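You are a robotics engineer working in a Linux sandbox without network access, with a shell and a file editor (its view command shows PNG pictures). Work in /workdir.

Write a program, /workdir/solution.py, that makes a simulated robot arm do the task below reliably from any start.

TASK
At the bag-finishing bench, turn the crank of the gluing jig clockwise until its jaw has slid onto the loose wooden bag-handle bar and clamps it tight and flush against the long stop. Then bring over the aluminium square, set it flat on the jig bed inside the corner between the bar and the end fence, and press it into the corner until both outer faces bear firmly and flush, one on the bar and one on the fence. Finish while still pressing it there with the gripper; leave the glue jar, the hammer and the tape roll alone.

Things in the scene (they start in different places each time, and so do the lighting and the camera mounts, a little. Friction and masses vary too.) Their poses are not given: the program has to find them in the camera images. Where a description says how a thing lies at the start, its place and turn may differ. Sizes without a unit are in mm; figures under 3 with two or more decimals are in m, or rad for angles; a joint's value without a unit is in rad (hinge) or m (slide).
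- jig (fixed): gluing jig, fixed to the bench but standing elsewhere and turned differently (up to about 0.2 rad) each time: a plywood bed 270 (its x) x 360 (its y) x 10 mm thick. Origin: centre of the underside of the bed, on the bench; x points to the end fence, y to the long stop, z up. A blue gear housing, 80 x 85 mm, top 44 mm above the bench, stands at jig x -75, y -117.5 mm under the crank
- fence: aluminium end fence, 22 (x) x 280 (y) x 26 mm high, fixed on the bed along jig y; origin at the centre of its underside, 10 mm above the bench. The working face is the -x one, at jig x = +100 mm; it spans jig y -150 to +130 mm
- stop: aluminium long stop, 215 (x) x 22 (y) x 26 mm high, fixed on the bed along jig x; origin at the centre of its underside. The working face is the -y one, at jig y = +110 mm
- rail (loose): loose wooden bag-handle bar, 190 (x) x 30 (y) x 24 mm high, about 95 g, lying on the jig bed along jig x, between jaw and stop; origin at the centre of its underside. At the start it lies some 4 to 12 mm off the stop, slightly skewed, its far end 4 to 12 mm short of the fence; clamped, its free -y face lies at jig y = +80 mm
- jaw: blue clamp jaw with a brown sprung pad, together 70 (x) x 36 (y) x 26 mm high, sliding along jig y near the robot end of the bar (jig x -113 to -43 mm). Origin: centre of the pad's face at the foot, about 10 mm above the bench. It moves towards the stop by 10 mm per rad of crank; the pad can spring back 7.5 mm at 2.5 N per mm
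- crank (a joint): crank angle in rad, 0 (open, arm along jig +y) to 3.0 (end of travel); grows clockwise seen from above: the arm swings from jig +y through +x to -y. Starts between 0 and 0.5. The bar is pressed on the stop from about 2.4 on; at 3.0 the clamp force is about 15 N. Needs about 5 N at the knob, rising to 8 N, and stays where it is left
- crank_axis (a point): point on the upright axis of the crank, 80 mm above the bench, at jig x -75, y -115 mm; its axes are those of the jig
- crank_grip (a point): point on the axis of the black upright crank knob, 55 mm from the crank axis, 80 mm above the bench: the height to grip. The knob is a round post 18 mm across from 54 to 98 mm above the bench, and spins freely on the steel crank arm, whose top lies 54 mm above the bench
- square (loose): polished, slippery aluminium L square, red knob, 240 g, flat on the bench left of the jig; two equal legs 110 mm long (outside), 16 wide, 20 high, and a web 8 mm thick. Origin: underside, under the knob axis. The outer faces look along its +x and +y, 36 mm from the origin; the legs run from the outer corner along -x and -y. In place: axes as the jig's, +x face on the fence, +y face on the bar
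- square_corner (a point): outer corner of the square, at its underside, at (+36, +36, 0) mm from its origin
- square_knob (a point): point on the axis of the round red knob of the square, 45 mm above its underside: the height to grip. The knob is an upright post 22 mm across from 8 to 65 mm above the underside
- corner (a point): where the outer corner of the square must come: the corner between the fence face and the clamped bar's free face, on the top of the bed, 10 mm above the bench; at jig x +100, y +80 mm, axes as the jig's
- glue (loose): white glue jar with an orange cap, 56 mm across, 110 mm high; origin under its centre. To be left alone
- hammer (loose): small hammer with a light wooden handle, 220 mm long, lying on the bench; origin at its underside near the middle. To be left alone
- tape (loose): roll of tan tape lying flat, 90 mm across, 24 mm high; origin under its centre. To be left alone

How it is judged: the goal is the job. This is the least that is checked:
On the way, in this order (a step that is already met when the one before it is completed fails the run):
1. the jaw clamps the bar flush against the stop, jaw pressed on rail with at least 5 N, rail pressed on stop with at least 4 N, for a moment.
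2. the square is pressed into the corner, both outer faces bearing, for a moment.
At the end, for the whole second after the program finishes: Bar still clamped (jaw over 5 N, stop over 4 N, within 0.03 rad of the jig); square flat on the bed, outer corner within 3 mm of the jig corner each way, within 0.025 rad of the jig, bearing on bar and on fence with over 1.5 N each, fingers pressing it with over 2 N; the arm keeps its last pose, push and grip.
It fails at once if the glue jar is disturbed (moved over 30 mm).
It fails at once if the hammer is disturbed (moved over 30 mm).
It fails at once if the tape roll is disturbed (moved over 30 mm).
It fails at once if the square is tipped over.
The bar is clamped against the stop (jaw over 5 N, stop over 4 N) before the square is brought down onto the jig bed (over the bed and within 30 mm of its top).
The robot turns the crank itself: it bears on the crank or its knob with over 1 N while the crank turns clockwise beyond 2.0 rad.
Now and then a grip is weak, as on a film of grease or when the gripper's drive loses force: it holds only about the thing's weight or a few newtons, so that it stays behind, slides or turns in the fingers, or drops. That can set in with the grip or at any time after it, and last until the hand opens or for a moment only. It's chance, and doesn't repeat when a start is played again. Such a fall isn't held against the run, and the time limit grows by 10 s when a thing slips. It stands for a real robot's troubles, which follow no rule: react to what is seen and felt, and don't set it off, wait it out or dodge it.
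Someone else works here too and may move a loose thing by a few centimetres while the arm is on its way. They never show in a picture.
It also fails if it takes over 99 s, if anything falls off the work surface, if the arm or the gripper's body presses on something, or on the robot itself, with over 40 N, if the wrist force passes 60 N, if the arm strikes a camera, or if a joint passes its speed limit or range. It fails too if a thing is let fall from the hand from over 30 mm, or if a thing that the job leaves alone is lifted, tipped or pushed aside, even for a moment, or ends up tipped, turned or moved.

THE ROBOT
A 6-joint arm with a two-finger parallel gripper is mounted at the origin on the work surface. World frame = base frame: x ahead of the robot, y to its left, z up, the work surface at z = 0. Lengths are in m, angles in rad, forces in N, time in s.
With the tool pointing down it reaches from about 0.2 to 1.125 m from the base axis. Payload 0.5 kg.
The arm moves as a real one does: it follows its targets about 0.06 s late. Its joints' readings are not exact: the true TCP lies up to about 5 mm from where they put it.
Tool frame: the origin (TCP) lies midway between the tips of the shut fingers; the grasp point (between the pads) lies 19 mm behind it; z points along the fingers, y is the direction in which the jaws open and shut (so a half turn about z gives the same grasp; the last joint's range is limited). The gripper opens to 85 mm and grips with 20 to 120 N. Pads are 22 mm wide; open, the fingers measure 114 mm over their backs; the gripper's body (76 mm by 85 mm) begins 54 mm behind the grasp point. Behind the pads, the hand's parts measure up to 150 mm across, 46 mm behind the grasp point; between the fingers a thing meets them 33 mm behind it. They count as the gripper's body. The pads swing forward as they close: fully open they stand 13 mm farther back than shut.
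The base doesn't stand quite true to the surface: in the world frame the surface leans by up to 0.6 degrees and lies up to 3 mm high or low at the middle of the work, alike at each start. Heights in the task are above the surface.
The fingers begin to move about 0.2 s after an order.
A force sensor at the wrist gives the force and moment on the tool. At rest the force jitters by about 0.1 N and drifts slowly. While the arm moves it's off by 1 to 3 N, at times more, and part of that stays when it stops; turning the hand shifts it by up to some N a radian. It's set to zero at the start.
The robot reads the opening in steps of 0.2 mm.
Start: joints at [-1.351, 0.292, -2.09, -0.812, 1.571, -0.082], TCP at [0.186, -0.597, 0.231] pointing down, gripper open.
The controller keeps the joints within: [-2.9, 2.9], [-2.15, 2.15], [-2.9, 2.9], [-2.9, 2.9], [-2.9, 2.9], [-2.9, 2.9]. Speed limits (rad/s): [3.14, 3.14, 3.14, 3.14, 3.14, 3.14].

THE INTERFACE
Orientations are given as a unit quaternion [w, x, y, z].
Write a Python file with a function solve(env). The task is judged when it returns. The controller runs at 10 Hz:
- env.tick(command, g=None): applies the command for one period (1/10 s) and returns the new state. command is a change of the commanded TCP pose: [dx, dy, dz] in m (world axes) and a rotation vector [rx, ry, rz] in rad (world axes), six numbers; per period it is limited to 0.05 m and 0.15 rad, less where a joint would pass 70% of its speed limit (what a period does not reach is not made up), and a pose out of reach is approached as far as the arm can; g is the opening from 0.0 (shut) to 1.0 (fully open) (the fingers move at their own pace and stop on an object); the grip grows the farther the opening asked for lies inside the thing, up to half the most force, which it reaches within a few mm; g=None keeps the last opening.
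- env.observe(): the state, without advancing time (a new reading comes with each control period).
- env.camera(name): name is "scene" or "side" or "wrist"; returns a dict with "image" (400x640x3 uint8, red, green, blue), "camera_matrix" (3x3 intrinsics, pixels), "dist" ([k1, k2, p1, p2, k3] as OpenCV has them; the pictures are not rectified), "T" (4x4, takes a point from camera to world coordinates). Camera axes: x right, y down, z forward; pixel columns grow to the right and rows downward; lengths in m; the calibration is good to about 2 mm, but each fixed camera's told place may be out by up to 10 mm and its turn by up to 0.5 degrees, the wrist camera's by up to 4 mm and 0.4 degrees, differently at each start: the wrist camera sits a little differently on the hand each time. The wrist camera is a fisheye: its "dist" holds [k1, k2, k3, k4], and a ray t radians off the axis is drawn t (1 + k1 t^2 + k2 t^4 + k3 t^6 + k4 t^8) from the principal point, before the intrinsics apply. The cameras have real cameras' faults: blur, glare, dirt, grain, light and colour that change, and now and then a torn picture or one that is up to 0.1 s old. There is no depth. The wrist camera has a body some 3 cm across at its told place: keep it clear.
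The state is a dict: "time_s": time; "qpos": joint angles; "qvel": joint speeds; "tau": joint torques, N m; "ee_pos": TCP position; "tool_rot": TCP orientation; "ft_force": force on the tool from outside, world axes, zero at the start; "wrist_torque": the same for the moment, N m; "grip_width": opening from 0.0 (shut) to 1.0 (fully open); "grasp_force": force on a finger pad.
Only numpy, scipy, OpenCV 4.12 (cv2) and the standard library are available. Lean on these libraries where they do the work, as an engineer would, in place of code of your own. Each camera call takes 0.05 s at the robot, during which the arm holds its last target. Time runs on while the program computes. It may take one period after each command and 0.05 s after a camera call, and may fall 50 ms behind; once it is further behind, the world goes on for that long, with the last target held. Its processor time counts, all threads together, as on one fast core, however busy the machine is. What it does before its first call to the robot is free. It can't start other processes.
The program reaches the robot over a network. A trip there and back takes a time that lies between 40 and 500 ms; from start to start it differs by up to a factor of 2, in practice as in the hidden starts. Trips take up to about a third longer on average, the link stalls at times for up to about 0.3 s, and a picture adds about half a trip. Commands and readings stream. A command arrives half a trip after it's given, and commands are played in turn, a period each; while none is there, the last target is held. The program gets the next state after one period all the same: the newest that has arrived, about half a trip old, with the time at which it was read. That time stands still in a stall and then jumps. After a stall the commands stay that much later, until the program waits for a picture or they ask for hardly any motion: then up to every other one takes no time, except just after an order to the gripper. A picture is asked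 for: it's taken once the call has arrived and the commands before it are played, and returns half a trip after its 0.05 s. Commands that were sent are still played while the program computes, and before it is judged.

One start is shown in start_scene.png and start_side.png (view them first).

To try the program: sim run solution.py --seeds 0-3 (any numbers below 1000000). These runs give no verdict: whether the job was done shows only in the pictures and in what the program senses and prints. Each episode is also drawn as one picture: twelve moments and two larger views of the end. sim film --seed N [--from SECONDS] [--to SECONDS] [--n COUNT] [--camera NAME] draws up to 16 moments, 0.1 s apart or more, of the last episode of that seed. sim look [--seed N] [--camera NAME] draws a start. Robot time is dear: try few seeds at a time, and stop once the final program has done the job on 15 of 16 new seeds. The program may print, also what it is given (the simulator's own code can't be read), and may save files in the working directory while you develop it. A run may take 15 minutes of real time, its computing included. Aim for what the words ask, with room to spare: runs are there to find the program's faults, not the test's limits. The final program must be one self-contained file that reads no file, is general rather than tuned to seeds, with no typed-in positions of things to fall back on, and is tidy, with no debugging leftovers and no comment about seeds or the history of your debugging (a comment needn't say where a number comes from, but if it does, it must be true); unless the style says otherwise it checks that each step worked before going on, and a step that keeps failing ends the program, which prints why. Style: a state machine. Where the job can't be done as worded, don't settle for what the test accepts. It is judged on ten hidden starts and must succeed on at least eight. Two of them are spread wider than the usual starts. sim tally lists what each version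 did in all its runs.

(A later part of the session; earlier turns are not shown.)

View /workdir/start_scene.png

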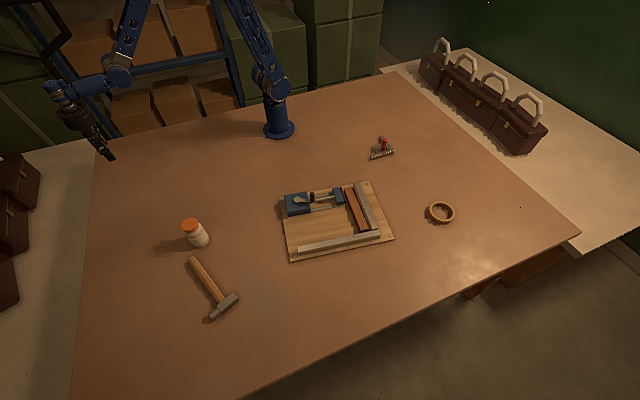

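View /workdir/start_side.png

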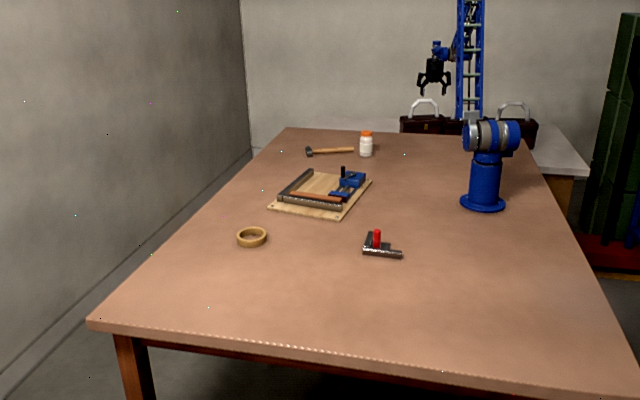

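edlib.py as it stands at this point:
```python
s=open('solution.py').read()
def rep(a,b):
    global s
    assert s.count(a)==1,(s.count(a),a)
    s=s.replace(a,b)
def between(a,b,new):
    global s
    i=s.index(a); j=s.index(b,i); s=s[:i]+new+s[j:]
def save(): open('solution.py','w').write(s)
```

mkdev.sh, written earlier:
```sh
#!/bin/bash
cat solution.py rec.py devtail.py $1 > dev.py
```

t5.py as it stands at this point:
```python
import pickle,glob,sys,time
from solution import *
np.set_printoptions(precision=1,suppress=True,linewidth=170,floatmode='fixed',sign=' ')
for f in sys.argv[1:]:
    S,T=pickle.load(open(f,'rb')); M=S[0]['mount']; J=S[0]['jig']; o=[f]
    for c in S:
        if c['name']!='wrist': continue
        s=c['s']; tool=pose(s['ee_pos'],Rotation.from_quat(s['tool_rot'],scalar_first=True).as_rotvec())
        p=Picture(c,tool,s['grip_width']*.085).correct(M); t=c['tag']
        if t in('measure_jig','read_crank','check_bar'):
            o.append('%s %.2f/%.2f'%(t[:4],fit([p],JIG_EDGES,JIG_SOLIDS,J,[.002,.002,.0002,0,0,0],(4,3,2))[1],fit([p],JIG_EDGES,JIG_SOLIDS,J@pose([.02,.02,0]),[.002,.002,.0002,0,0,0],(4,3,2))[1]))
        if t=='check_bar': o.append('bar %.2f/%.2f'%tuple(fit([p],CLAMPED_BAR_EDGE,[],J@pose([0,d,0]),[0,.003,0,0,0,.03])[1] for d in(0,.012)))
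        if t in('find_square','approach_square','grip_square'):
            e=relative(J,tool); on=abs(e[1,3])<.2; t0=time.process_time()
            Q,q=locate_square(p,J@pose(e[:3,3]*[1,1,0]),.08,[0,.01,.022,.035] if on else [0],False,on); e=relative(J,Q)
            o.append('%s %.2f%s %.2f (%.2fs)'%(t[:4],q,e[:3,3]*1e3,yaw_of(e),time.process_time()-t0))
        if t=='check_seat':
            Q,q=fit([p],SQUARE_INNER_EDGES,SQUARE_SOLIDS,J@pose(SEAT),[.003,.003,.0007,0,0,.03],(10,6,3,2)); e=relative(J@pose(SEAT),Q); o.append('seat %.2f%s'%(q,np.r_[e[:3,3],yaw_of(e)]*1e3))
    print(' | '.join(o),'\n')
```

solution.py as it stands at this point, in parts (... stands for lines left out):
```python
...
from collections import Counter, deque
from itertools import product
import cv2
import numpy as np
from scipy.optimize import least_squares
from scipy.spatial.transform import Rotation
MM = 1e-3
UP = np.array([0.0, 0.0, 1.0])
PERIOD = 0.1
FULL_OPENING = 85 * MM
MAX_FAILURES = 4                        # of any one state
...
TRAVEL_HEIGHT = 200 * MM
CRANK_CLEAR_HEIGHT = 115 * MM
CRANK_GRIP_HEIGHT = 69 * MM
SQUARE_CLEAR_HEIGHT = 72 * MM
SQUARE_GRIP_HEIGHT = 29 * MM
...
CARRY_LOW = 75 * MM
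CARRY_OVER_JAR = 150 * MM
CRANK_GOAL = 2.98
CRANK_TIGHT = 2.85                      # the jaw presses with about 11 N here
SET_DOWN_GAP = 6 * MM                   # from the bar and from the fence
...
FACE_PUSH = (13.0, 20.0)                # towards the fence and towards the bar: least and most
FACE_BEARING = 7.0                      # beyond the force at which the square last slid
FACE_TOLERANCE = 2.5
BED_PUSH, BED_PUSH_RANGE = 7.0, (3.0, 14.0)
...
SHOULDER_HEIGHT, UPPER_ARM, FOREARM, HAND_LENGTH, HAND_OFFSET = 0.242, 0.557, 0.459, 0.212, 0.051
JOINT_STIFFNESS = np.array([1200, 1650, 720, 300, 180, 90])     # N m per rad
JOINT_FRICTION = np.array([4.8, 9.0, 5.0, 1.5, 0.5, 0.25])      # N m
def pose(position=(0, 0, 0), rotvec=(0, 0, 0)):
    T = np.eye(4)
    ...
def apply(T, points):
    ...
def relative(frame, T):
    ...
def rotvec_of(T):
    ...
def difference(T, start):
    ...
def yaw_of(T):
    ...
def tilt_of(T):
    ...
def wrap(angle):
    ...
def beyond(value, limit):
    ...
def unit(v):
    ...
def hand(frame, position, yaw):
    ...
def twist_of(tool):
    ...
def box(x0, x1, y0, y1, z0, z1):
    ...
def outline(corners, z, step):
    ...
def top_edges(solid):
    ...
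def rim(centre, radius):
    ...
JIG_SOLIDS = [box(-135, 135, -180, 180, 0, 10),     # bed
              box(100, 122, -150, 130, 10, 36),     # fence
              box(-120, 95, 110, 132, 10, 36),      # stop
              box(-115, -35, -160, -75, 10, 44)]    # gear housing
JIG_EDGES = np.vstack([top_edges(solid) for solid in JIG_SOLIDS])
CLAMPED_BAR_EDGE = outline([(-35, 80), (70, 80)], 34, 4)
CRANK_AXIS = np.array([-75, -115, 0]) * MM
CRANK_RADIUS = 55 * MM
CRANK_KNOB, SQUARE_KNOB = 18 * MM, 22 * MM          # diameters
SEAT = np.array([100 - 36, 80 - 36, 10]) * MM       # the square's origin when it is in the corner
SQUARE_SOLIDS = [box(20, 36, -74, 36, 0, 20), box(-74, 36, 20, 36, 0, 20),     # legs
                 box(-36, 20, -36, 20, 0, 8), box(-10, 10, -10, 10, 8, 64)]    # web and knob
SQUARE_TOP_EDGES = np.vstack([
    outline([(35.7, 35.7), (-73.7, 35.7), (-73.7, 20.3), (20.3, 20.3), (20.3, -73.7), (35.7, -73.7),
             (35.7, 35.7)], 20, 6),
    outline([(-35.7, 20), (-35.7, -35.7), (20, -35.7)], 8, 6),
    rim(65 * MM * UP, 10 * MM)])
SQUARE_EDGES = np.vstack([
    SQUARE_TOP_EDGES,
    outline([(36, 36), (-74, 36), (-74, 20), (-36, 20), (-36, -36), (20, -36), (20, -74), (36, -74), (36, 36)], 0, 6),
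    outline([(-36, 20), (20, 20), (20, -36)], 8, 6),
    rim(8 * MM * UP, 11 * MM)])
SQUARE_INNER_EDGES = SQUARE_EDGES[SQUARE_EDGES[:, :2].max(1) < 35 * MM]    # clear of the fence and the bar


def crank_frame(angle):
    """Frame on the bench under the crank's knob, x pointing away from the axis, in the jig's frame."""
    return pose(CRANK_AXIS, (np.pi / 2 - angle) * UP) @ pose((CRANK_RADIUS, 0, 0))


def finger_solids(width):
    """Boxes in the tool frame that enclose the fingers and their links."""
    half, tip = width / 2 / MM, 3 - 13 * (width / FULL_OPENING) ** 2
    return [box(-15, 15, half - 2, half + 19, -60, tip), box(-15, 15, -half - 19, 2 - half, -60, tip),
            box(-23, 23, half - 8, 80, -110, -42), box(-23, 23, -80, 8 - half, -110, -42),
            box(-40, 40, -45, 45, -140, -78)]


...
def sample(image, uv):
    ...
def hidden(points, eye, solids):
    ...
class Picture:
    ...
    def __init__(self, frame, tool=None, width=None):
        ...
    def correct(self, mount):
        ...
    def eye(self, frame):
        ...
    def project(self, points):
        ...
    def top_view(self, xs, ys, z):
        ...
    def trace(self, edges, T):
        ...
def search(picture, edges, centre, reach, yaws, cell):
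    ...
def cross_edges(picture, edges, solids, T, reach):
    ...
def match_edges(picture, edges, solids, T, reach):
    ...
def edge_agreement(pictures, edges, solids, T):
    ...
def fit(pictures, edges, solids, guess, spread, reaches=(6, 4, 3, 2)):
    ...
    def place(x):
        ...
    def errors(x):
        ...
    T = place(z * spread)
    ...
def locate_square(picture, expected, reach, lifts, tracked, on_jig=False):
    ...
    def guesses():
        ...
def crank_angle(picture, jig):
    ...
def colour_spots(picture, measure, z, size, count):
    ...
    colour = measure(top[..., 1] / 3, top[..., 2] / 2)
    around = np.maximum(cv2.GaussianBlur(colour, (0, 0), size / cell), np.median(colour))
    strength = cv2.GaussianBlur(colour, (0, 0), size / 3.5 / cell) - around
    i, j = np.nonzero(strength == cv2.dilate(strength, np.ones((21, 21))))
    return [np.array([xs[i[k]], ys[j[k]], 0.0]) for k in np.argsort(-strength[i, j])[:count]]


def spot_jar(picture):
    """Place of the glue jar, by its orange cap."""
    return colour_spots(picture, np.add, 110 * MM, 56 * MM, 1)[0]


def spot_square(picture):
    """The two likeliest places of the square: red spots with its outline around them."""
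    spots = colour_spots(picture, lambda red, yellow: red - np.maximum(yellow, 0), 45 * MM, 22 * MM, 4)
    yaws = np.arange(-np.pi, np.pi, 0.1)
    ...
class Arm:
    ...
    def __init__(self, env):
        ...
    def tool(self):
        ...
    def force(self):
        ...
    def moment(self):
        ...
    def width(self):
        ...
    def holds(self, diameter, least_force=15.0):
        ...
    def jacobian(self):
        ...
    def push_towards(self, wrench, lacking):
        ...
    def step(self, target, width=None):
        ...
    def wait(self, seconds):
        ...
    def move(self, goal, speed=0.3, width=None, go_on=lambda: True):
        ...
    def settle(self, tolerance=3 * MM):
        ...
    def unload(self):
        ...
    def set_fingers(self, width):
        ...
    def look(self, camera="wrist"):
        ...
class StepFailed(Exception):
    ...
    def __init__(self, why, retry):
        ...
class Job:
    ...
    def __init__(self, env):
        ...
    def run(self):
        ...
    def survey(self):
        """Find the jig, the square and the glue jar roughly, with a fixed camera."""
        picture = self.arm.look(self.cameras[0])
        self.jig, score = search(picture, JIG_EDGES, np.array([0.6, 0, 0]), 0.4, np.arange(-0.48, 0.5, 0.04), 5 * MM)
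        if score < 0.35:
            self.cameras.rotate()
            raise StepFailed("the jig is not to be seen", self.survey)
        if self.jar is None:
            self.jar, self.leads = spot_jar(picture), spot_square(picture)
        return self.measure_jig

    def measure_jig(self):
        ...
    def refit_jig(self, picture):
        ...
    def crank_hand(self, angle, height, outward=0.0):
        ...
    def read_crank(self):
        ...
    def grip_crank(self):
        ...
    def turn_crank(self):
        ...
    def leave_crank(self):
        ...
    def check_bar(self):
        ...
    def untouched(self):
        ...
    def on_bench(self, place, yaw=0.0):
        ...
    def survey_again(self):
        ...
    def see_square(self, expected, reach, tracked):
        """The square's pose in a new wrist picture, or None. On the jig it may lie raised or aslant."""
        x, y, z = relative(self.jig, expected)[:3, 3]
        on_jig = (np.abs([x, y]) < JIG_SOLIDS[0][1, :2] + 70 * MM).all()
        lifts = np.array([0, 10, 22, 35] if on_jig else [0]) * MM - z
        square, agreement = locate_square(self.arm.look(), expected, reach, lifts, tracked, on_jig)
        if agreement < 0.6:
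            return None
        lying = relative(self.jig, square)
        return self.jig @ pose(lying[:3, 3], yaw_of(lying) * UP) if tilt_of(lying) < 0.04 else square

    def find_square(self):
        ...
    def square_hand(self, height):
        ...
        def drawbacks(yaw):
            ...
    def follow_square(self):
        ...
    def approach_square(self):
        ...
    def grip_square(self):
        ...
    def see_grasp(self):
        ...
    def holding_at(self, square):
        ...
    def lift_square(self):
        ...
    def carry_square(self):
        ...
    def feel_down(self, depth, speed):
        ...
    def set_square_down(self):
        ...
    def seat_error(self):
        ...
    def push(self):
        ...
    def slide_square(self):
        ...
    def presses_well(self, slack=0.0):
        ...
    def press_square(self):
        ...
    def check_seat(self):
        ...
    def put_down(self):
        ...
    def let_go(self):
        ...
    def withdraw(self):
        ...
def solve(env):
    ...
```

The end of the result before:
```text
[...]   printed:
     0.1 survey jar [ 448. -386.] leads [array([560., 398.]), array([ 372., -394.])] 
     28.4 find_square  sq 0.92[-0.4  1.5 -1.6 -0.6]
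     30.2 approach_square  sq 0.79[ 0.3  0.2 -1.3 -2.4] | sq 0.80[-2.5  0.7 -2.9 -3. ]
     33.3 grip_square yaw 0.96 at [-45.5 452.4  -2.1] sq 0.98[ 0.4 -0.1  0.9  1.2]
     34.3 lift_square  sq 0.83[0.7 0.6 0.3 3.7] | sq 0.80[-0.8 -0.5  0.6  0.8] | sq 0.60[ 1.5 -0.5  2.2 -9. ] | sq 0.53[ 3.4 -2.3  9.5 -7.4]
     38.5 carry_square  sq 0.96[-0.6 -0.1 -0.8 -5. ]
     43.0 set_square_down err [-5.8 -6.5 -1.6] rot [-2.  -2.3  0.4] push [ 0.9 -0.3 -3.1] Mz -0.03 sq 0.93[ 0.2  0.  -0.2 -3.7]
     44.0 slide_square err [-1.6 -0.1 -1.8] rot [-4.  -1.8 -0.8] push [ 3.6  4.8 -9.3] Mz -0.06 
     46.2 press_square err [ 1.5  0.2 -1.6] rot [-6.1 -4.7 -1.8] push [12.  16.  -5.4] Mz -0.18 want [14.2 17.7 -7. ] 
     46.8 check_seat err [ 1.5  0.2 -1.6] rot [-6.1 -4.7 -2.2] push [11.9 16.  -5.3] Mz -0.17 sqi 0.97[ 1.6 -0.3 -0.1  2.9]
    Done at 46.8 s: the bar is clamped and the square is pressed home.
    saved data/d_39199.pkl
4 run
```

```bash
cd /workdir; cat > ed6.py <<'E'
from edlib import *
rep('''def spot_jar(picture):
    """Place of the glue jar, by its orange cap."""
    return colour_spots(picture, np.add, 110 * MM, 56 * MM, 1)[0]
''','''def spot_jar(picture, jig):
    """Place of the glue jar: the most orange spot that isn't the jig's wood."""
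    return min(colour_spots(picture, np.add, 110 * MM, 56 * MM, 6), key=lambda spot: over_jig(jig, spot, 50 * MM))
''')
rep("spot_jar(picture), spot","spot_jar(picture, self.jig), spot")
rep('''def finger_solids(''','''def over_jig(jig, place, margin):
    """Whether a place lies over the jig's bed, or within margin of it."""
    return bool((np.abs(apply(np.linalg.inv(jig), place)[:2]) < JIG_SOLIDS[0][1, :2] + margin).all())


def finger_solids(''')
rep('''        x, y, z = relative(self.jig, expected)[:3, 3]
        on_jig = (np.abs([x, y]) < JIG_SOLIDS[0][1, :2] + 70 * MM).all()
        lifts = np.array([0, 10, 22, 35] if on_jig else [0]) * MM - z
''','''        on_jig = over_jig(self.jig, expected[:3, 3], 70 * MM)
        lifts = np.array([0, 10, 22, 35] if on_jig else [0]) * MM - relative(self.jig, expected)[2, 3]
''')
save()
E
python3 ed6.py; cat > t7.py <<'E'
import pickle,glob,sys,time
from solution import *
np.set_printoptions(precision=1,suppress=True,linewidth=170,floatmode='fixed',sign=' ')
for f in sorted(glob.glob('data/d_*')):
    S,T=pickle.load(open(f,'rb')); M=S[0]['mount']; J=S[0]['jig']; o=[f,str((spot_jar(Picture(S[0]),J)[:2]*1e3).astype(int))]
    c=S[-1]
    s=c['s']; tool=pose(s['ee_pos'],Rotation.from_quat(s['tool_rot'],scalar_first=True).as_rotvec())
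    p=Picture(c,tool,s['grip_width']*.085).correct(M)
    J2,qj=fit([p],JIG_EDGES,JIG_SOLIDS,J,[.002,.002,.0002,0,0,0],(6,4,3,2)); o.append('jig %.2f %s'%(qj,relative(J,J2)[:3,3]*1e3))
    for K in(J,J2):
        Q,q=fit([p],SQUARE_INNER_EDGES,SQUARE_SOLIDS,K@pose(SEAT),[.003,.003,.0007,0,0,.03],(10,6,3,2)); e=relative(K@pose(SEAT),Q); o.append('seat %.2f%s'%(q,np.r_[e[:3,3],yaw_of(e)]*1e3))
    print(' | '.join(o))
E
python3 t7.py
```

```bash
cd /workdir; cat > inj.py <<'E'

# fault injection for testing the recovery states: the fingers are forced open once or twice
_tick=Rec.tick
FAULT=dict(crank=0,carry=0)
def tick(s,c,g=None):
    j=JOB[0]
    if s.tag=='turn_crank' and j.crank>1.3 and FAULT['crank']==0: FAULT['crank']=1; g=0.5; print('inject crank')
    if s.tag=='carry_square' and FAULT['carry']==0 and relative(j.jig,j.arm.target)[1,3]<DROP_Y[0]: FAULT['carry']=1; g=0.33; print('inject drop')
    elif FAULT['carry'] in(1,2): FAULT['carry']+=1; g=0.1 if FAULT['carry']==3 else None
    return _tick(s,c,g)
Rec.tick=tick
JOB=[]; DROP_Y=[0.17]
_init=Job.__init__
def init(self,env): _init(self,env); JOB.append(self)
Job.__init__=init
E
./mkdev.sh inj.py; sim run dev.py --seeds 13
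```

```text
data/d_01910.pkl | [ 660  374] | jig 0.75 [ 0.0 -0.0 -4.0] | seat 0.94[ 0.4  0.1 -0.5  0.7] | seat 0.94[ 0.3  0.1  3.0  0.8]
data/d_06678.pkl | [ 676  426] | jig 0.77 [-1.0 -0.0 -3.9] | seat 0.92[-0.5  0.4 -0.9 -6.7] | seat 0.92[ 0.3  0.4  2.5 -8.3]
data/d_19783.pkl | [ 668  362] | jig 0.65 [-0.3 -0.0 -2.3] | seat 0.95[-0.2 -0.5 -0.7 -3.2] | seat 0.92[-0.1 -0.4  1.0 -4.0]
data/d_24608.pkl | [ 436 -385] | jig 0.70 [-0.6 -0.0 -1.9] | seat 0.95[-0.4 -0.1 -0.3 -0.9] | seat 0.95[ 0.0 -0.1  0.9 -1.4]
data/d_28297.pkl | [ 704  358] | jig 0.89 [-0.2 -0.0 -0.1] | seat 0.94[ 0.3  0.6 -0.1 -9.2] | seat 0.92[  0.4   0.6  -0.4 -10.8]
data/d_39199.pkl | [ 448 -385] | jig 0.79 [ 1.2 -0.0 -3.2] | seat 0.97[ 1.6 -0.3 -0.1  2.9] | seat 0.97[ 0.3 -0.3  2.9  2.5]
data/d_51453.pkl | [ 404 -409] | jig 0.68 [-0.3 -0.0 -2.8] | seat 0.95[ 0.3 -0.1  0.7 -1.2] | seat 0.95[ 0.6 -0.1  3.8 -0.2]
data/d_72624.pkl | [ 420 -425] | jig 0.70 [-0.5 -0.0 -0.0] | seat 0.94[ 0.1  0.0 -0.6 -8.8] | seat 0.94[ 0.6  0.0 -0.5 -8.8]
data/d_81737.pkl | [ 468 -377] | jig 0.65 [-0.5 -0.0 -3.3] | seat 0.94[ 0.0 -0.3 -0.4 -4.1] | seat 0.94[ 0.4 -0.3  2.5 -5.0]
data/d_94640.pkl | [ 652  442] | jig 0.77 [-0.4 -0.0 -3.2] | seat 0.97[ 0.3  0.1  1.0  5.0] | seat 0.97[ 0.8  0.1  4.5  5.1]
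data/d_95893.pkl | [ 684  386] | jig 0.93 [-0.1 -0.0 -1.7] | seat 0.97[ 0.7 -0.0  2.5  0.0] | seat 0.97[ 0.8 -0.1  4.4 -0.4]
```

```text
seed 13: ran (64.91 s, 1.63 s of it while the program computed)
  peaks (forces smoothed over 0.04 s; joint_speed as a share of its limit): {'wrist_N': 21.76, 'joint_speed': 0.38}; upsets: ['square was moved 32 mm at 34.3 s']
  printed:
     0.1 survey jar [668. 370.] leads [array([536., 306.]), array([664., -34.])] 
     7.8 measure_jig  jig 0.84[-1.9  4.3  4.5  0.8]
     9.5 read_crank  jig 0.90[-0.1 -0.9 -0.1 -0. ] | crank 0.475 0.83
    inject crank
     15.8 turn_crank 1.586 
    15.8 s, turn_crank: the crank's knob slipped in the fingers
     18.9 read_crank  jig 0.83[ 0.1 -0.1  0.5 -0. ] | crank 1.525 0.88
     27.1 turn_crank 2.989 
     30.7 read_crank  jig 0.99[-0.1  0.1 -0.1  0. ] | crank 3.000 0.86
     33.2 check_bar  jig 0.98[ 0.3  0.9 -0.5 -0. ] | bar 1.00[-0.   0.6 -0.  -0.1]
     35.7 find_square  sq 0.80[-1.4 -0.4 -0.6 18.3]
     37.4 approach_square  sq 0.75[-0.5 -0.2 -0.8 -2.1] | sq 0.77[-0.5 -0.2 -1.4 15.9]
     40.6 grip_square yaw 0.83 at [-74.  396.5  -1.6] sq 0.95[-0.4  0.1 -0.2  3.2]
     41.5 lift_square  sq 0.97[-0.1 -0.4 -0.  -2. ]
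    inject drop
    44.2 s, carry_square: the square slipped from the fingers
     47.8 find_square  sqi 0.64[ -4.6  -1.4 -11.1 -12.2] | sqi 0.62[ -6.8  -0.8 -20.5 -12.2] | sqi 0.62[ -9.5  -1.7 -32.8 -62.3] | sqi 0.54[  1.3   0.8  -2.7 -62.7] | sqi 0.67[ -3.9  -1.2  -1.  -15.4] | sqi 0.87[ 12.3   3.8  19.6 -10.9] | sqi 0.67[ -3.9  -1.3  -5.8 -14.5] | sqi 0.46[-0.4  1.5  2.1 99.6] | sqi 0.55[ -9.    1.2 -15.9 -39.5] | sqi 0.60[ -7.5   1.  -13.3  66.2] | sqi 0.87[ 7.1  9.2 20.4 24.2] | sqi 0.88[12.1  8.9 18.  -7. ] | sqi 0.53[ -1.7  10.6  23.6 -62.3]
     49.9 approach_square  sqi 0.91[-0.5 -0.7  0.1 -1.9]
     52.9 grip_square yaw 0.25 at [38.7 41.2 21.7] sqi 0.90[-0.2 -0.2  0.1  1.2]
     53.9 lift_square  sq 0.96[-0.4  0.2 -0.4 -2.1]
     55.7 carry_square  sq 0.89[-0.6  0.1 -2.3  0.6]
     60.6 set_square_down err [-5.8 -6.9 -3.8] rot [-2.  -2.3 -0.2] push [ 0.2  0.5 -2.6] Mz 0.03 sq 0.89[-0.1 -0.  -0.4  2.4]
     61.6 slide_square err [-1.9 -1.2 -4.2] rot [-2.8 -1.7 -3.7] push [ 1.4  2.2 -6.7] Mz 0.07 
     62.8 press_square err [-1.3  0.3 -4.2] rot [-4.4  0.1 -2.6] push [ 12.2  10.5 -10.6] Mz -0.00 want [13. 13. -7.] 
     63.5 check_seat err [-1.3  0.3 -4.3] rot [-4.4  0.2 -2.6] push [ 13.3  11.2 -10.9] Mz -0.01 sqi 0.94[-0.2 -0.  -0.5 -1.9]
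    Done at 63.5 s: the bar is clamped and the square is pressed home.
    saved data/d_11118.pkl
seed 13 drawn, picture: /workdir/pics/film_23_13.png
1 run
```

```bash
cd /workdir; sim film --seed 13 --from 43.2 --to 55 --n 12 --camera wrist
```

```text
picture: /workdir/pics/part_0_13.png
```

View /workdir/pics/part_0_13.png

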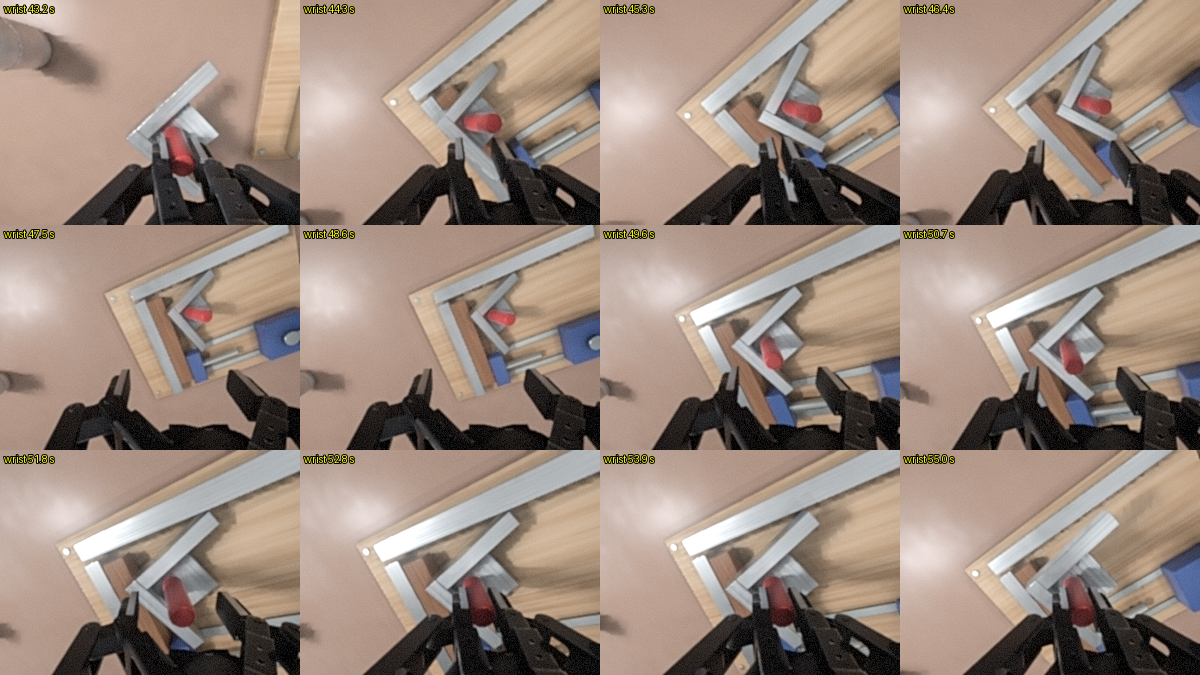

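```bash
cd /workdir; cat > t8.py <<'E'
import pickle,glob,sys
from solution import *
np.set_printoptions(precision=2,suppress=True,linewidth=170,floatmode='fixed',sign=' ')
for f in sorted(glob.glob('data/d_*'),key=__import__('os').path.getmtime):
    S,T=pickle.load(open(f,'rb')); M=S[0]['mount']; J=S[0]['jig']
    z=[c for c in S if c['tag'] in('set_square_down','grip_square')][-1]['s']
    o=f
    # sensor lever from the crank
    A=[(s['ft_force'],s['wrist_torque'],s) for t,s,_,_ in T if t=='turn_crank']
    for tag in('slide_square','check_seat'):
        L=[s for t,s,_,_ in T if t==tag][-3:]
        if not L: continue
        s=L[-1]; R=Rotation.from_quat(s['tool_rot'],scalar_first=True).as_matrix()
        F=(np.mean([s['ft_force'] for s in L],0)-z['ft_force'])@R; Mo=(np.mean([s['wrist_torque'] for s in L],0)-z['wrist_torque'])@R
        o+=' | F%s M%s res%s'%(F,Mo[:2],(Mo-np.cross([0,0,.2],F))[:2])
    c=S[-1]; s=c['s']; tool=pose(s['ee_pos'],Rotation.from_quat(s['tool_rot'],scalar_first=True).as_rotvec())
    p=Picture(c,tool,s['grip_width']*.085).correct(M)
    Q,q=fit([p],SQUARE_INNER_EDGES,SQUARE_SOLIDS,J@pose(SEAT),[.003,.003,.002,.03,.03,.03],(10,6,3,2))
    print(o,'vis tilt',(rotvec_of(relative(J@pose(SEAT),Q))@J[:3,:3].T@R*1e3)[:2].round(),'hand',(np.cross(-J[:3,2],R[:,2])@R*1e3)[:2].round())
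E
python3 t8.py
```

```text
data/d_95893.pkl | F[ 0.74 16.36 -3.67] M[-3.17  0.15] res[ 0.10  0.01] vis tilt [  9.00 -38.00] hand [-17.00   0.00]
data/d_72624.pkl | F[ 1.03 16.69 -7.06] M[-3.07  0.24] res[ 0.27  0.04] vis tilt [-68.00 -79.00] hand [-1.00 -1.00]
data/d_81737.pkl | F[-0.06 15.61 -6.65] M[-2.76  0.09] res[ 0.37  0.11] vis tilt [ 32.00 -31.00] hand [-3.00  0.00]
data/d_94640.pkl | F[-0.58 16.70 -8.22] M[-3.14 -0.23] res[ 0.20 -0.12] vis tilt [-13.00 -80.00] hand [ 2.00  7.00]
data/d_01910.pkl | F[-0.52 16.71 -6.26] M[-3.23 -0.17] res[ 0.11 -0.07] vis tilt [ 3.00  3.00] hand [ 0.00  5.00]
data/d_19783.pkl | F[-0.06 15.44 -5.70] M[-2.98 -0.15] res[ 0.11 -0.14] vis tilt [ 32.00 -25.00] hand [ 3.00  6.00]
data/d_28297.pkl | F[-0.07 14.34 -5.56] M[-2.85 -0.14] res[ 0.01 -0.12] vis tilt [ 50.00 -41.00] hand [ 6.00  6.00]
data/d_51453.pkl | F[ 0.18  2.97 -7.86] M[-0.46  0.10] res[ 0.14  0.06] | F[ -1.87  17.68 -10.06] M[-3.19 -0.28] res[ 0.35  0.09] vis tilt [ 23.00 -36.00] hand [-1.00  8.00]
data/d_06678.pkl | F[ 0.62  2.10 -2.20] M[-0.33  0.11] res[ 0.09 -0.01] | F[ 0.15 18.68 -4.92] M[-3.26 -0.01] res[ 0.48 -0.04] vis tilt [ 5.00 -7.00] hand [-5.00  4.00]
data/d_39199.pkl | F[ 0.64  3.48 -8.08] M[-0.84  0.14] res[-0.14  0.01] | F[ 2.94 19.77 -5.29] M[-3.92  0.52] res[ 0.03 -0.07] vis tilt [-3.00  3.00] hand [-1.00 10.00]
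data/d_24608.pkl | F[ 0.15  4.18 -7.92] M[-0.71 -0.09] res[ 0.12 -0.12] | F[ 1.90 20.97 -8.07] M[-3.87  0.23] res[ 0.32 -0.15] vis tilt [ -0.00 -19.00] hand [-1.00  7.00]
data/d_11118.pkl | F[ 0.48  2.46 -6.99] M[-0.79 -0.17] res[-0.30 -0.27] | F[ -1.32  17.41 -10.83] M[-3.36 -0.50] res[ 0.12 -0.24] vis tilt [ 3.00 -7.00] hand [-3.00  5.00]
```

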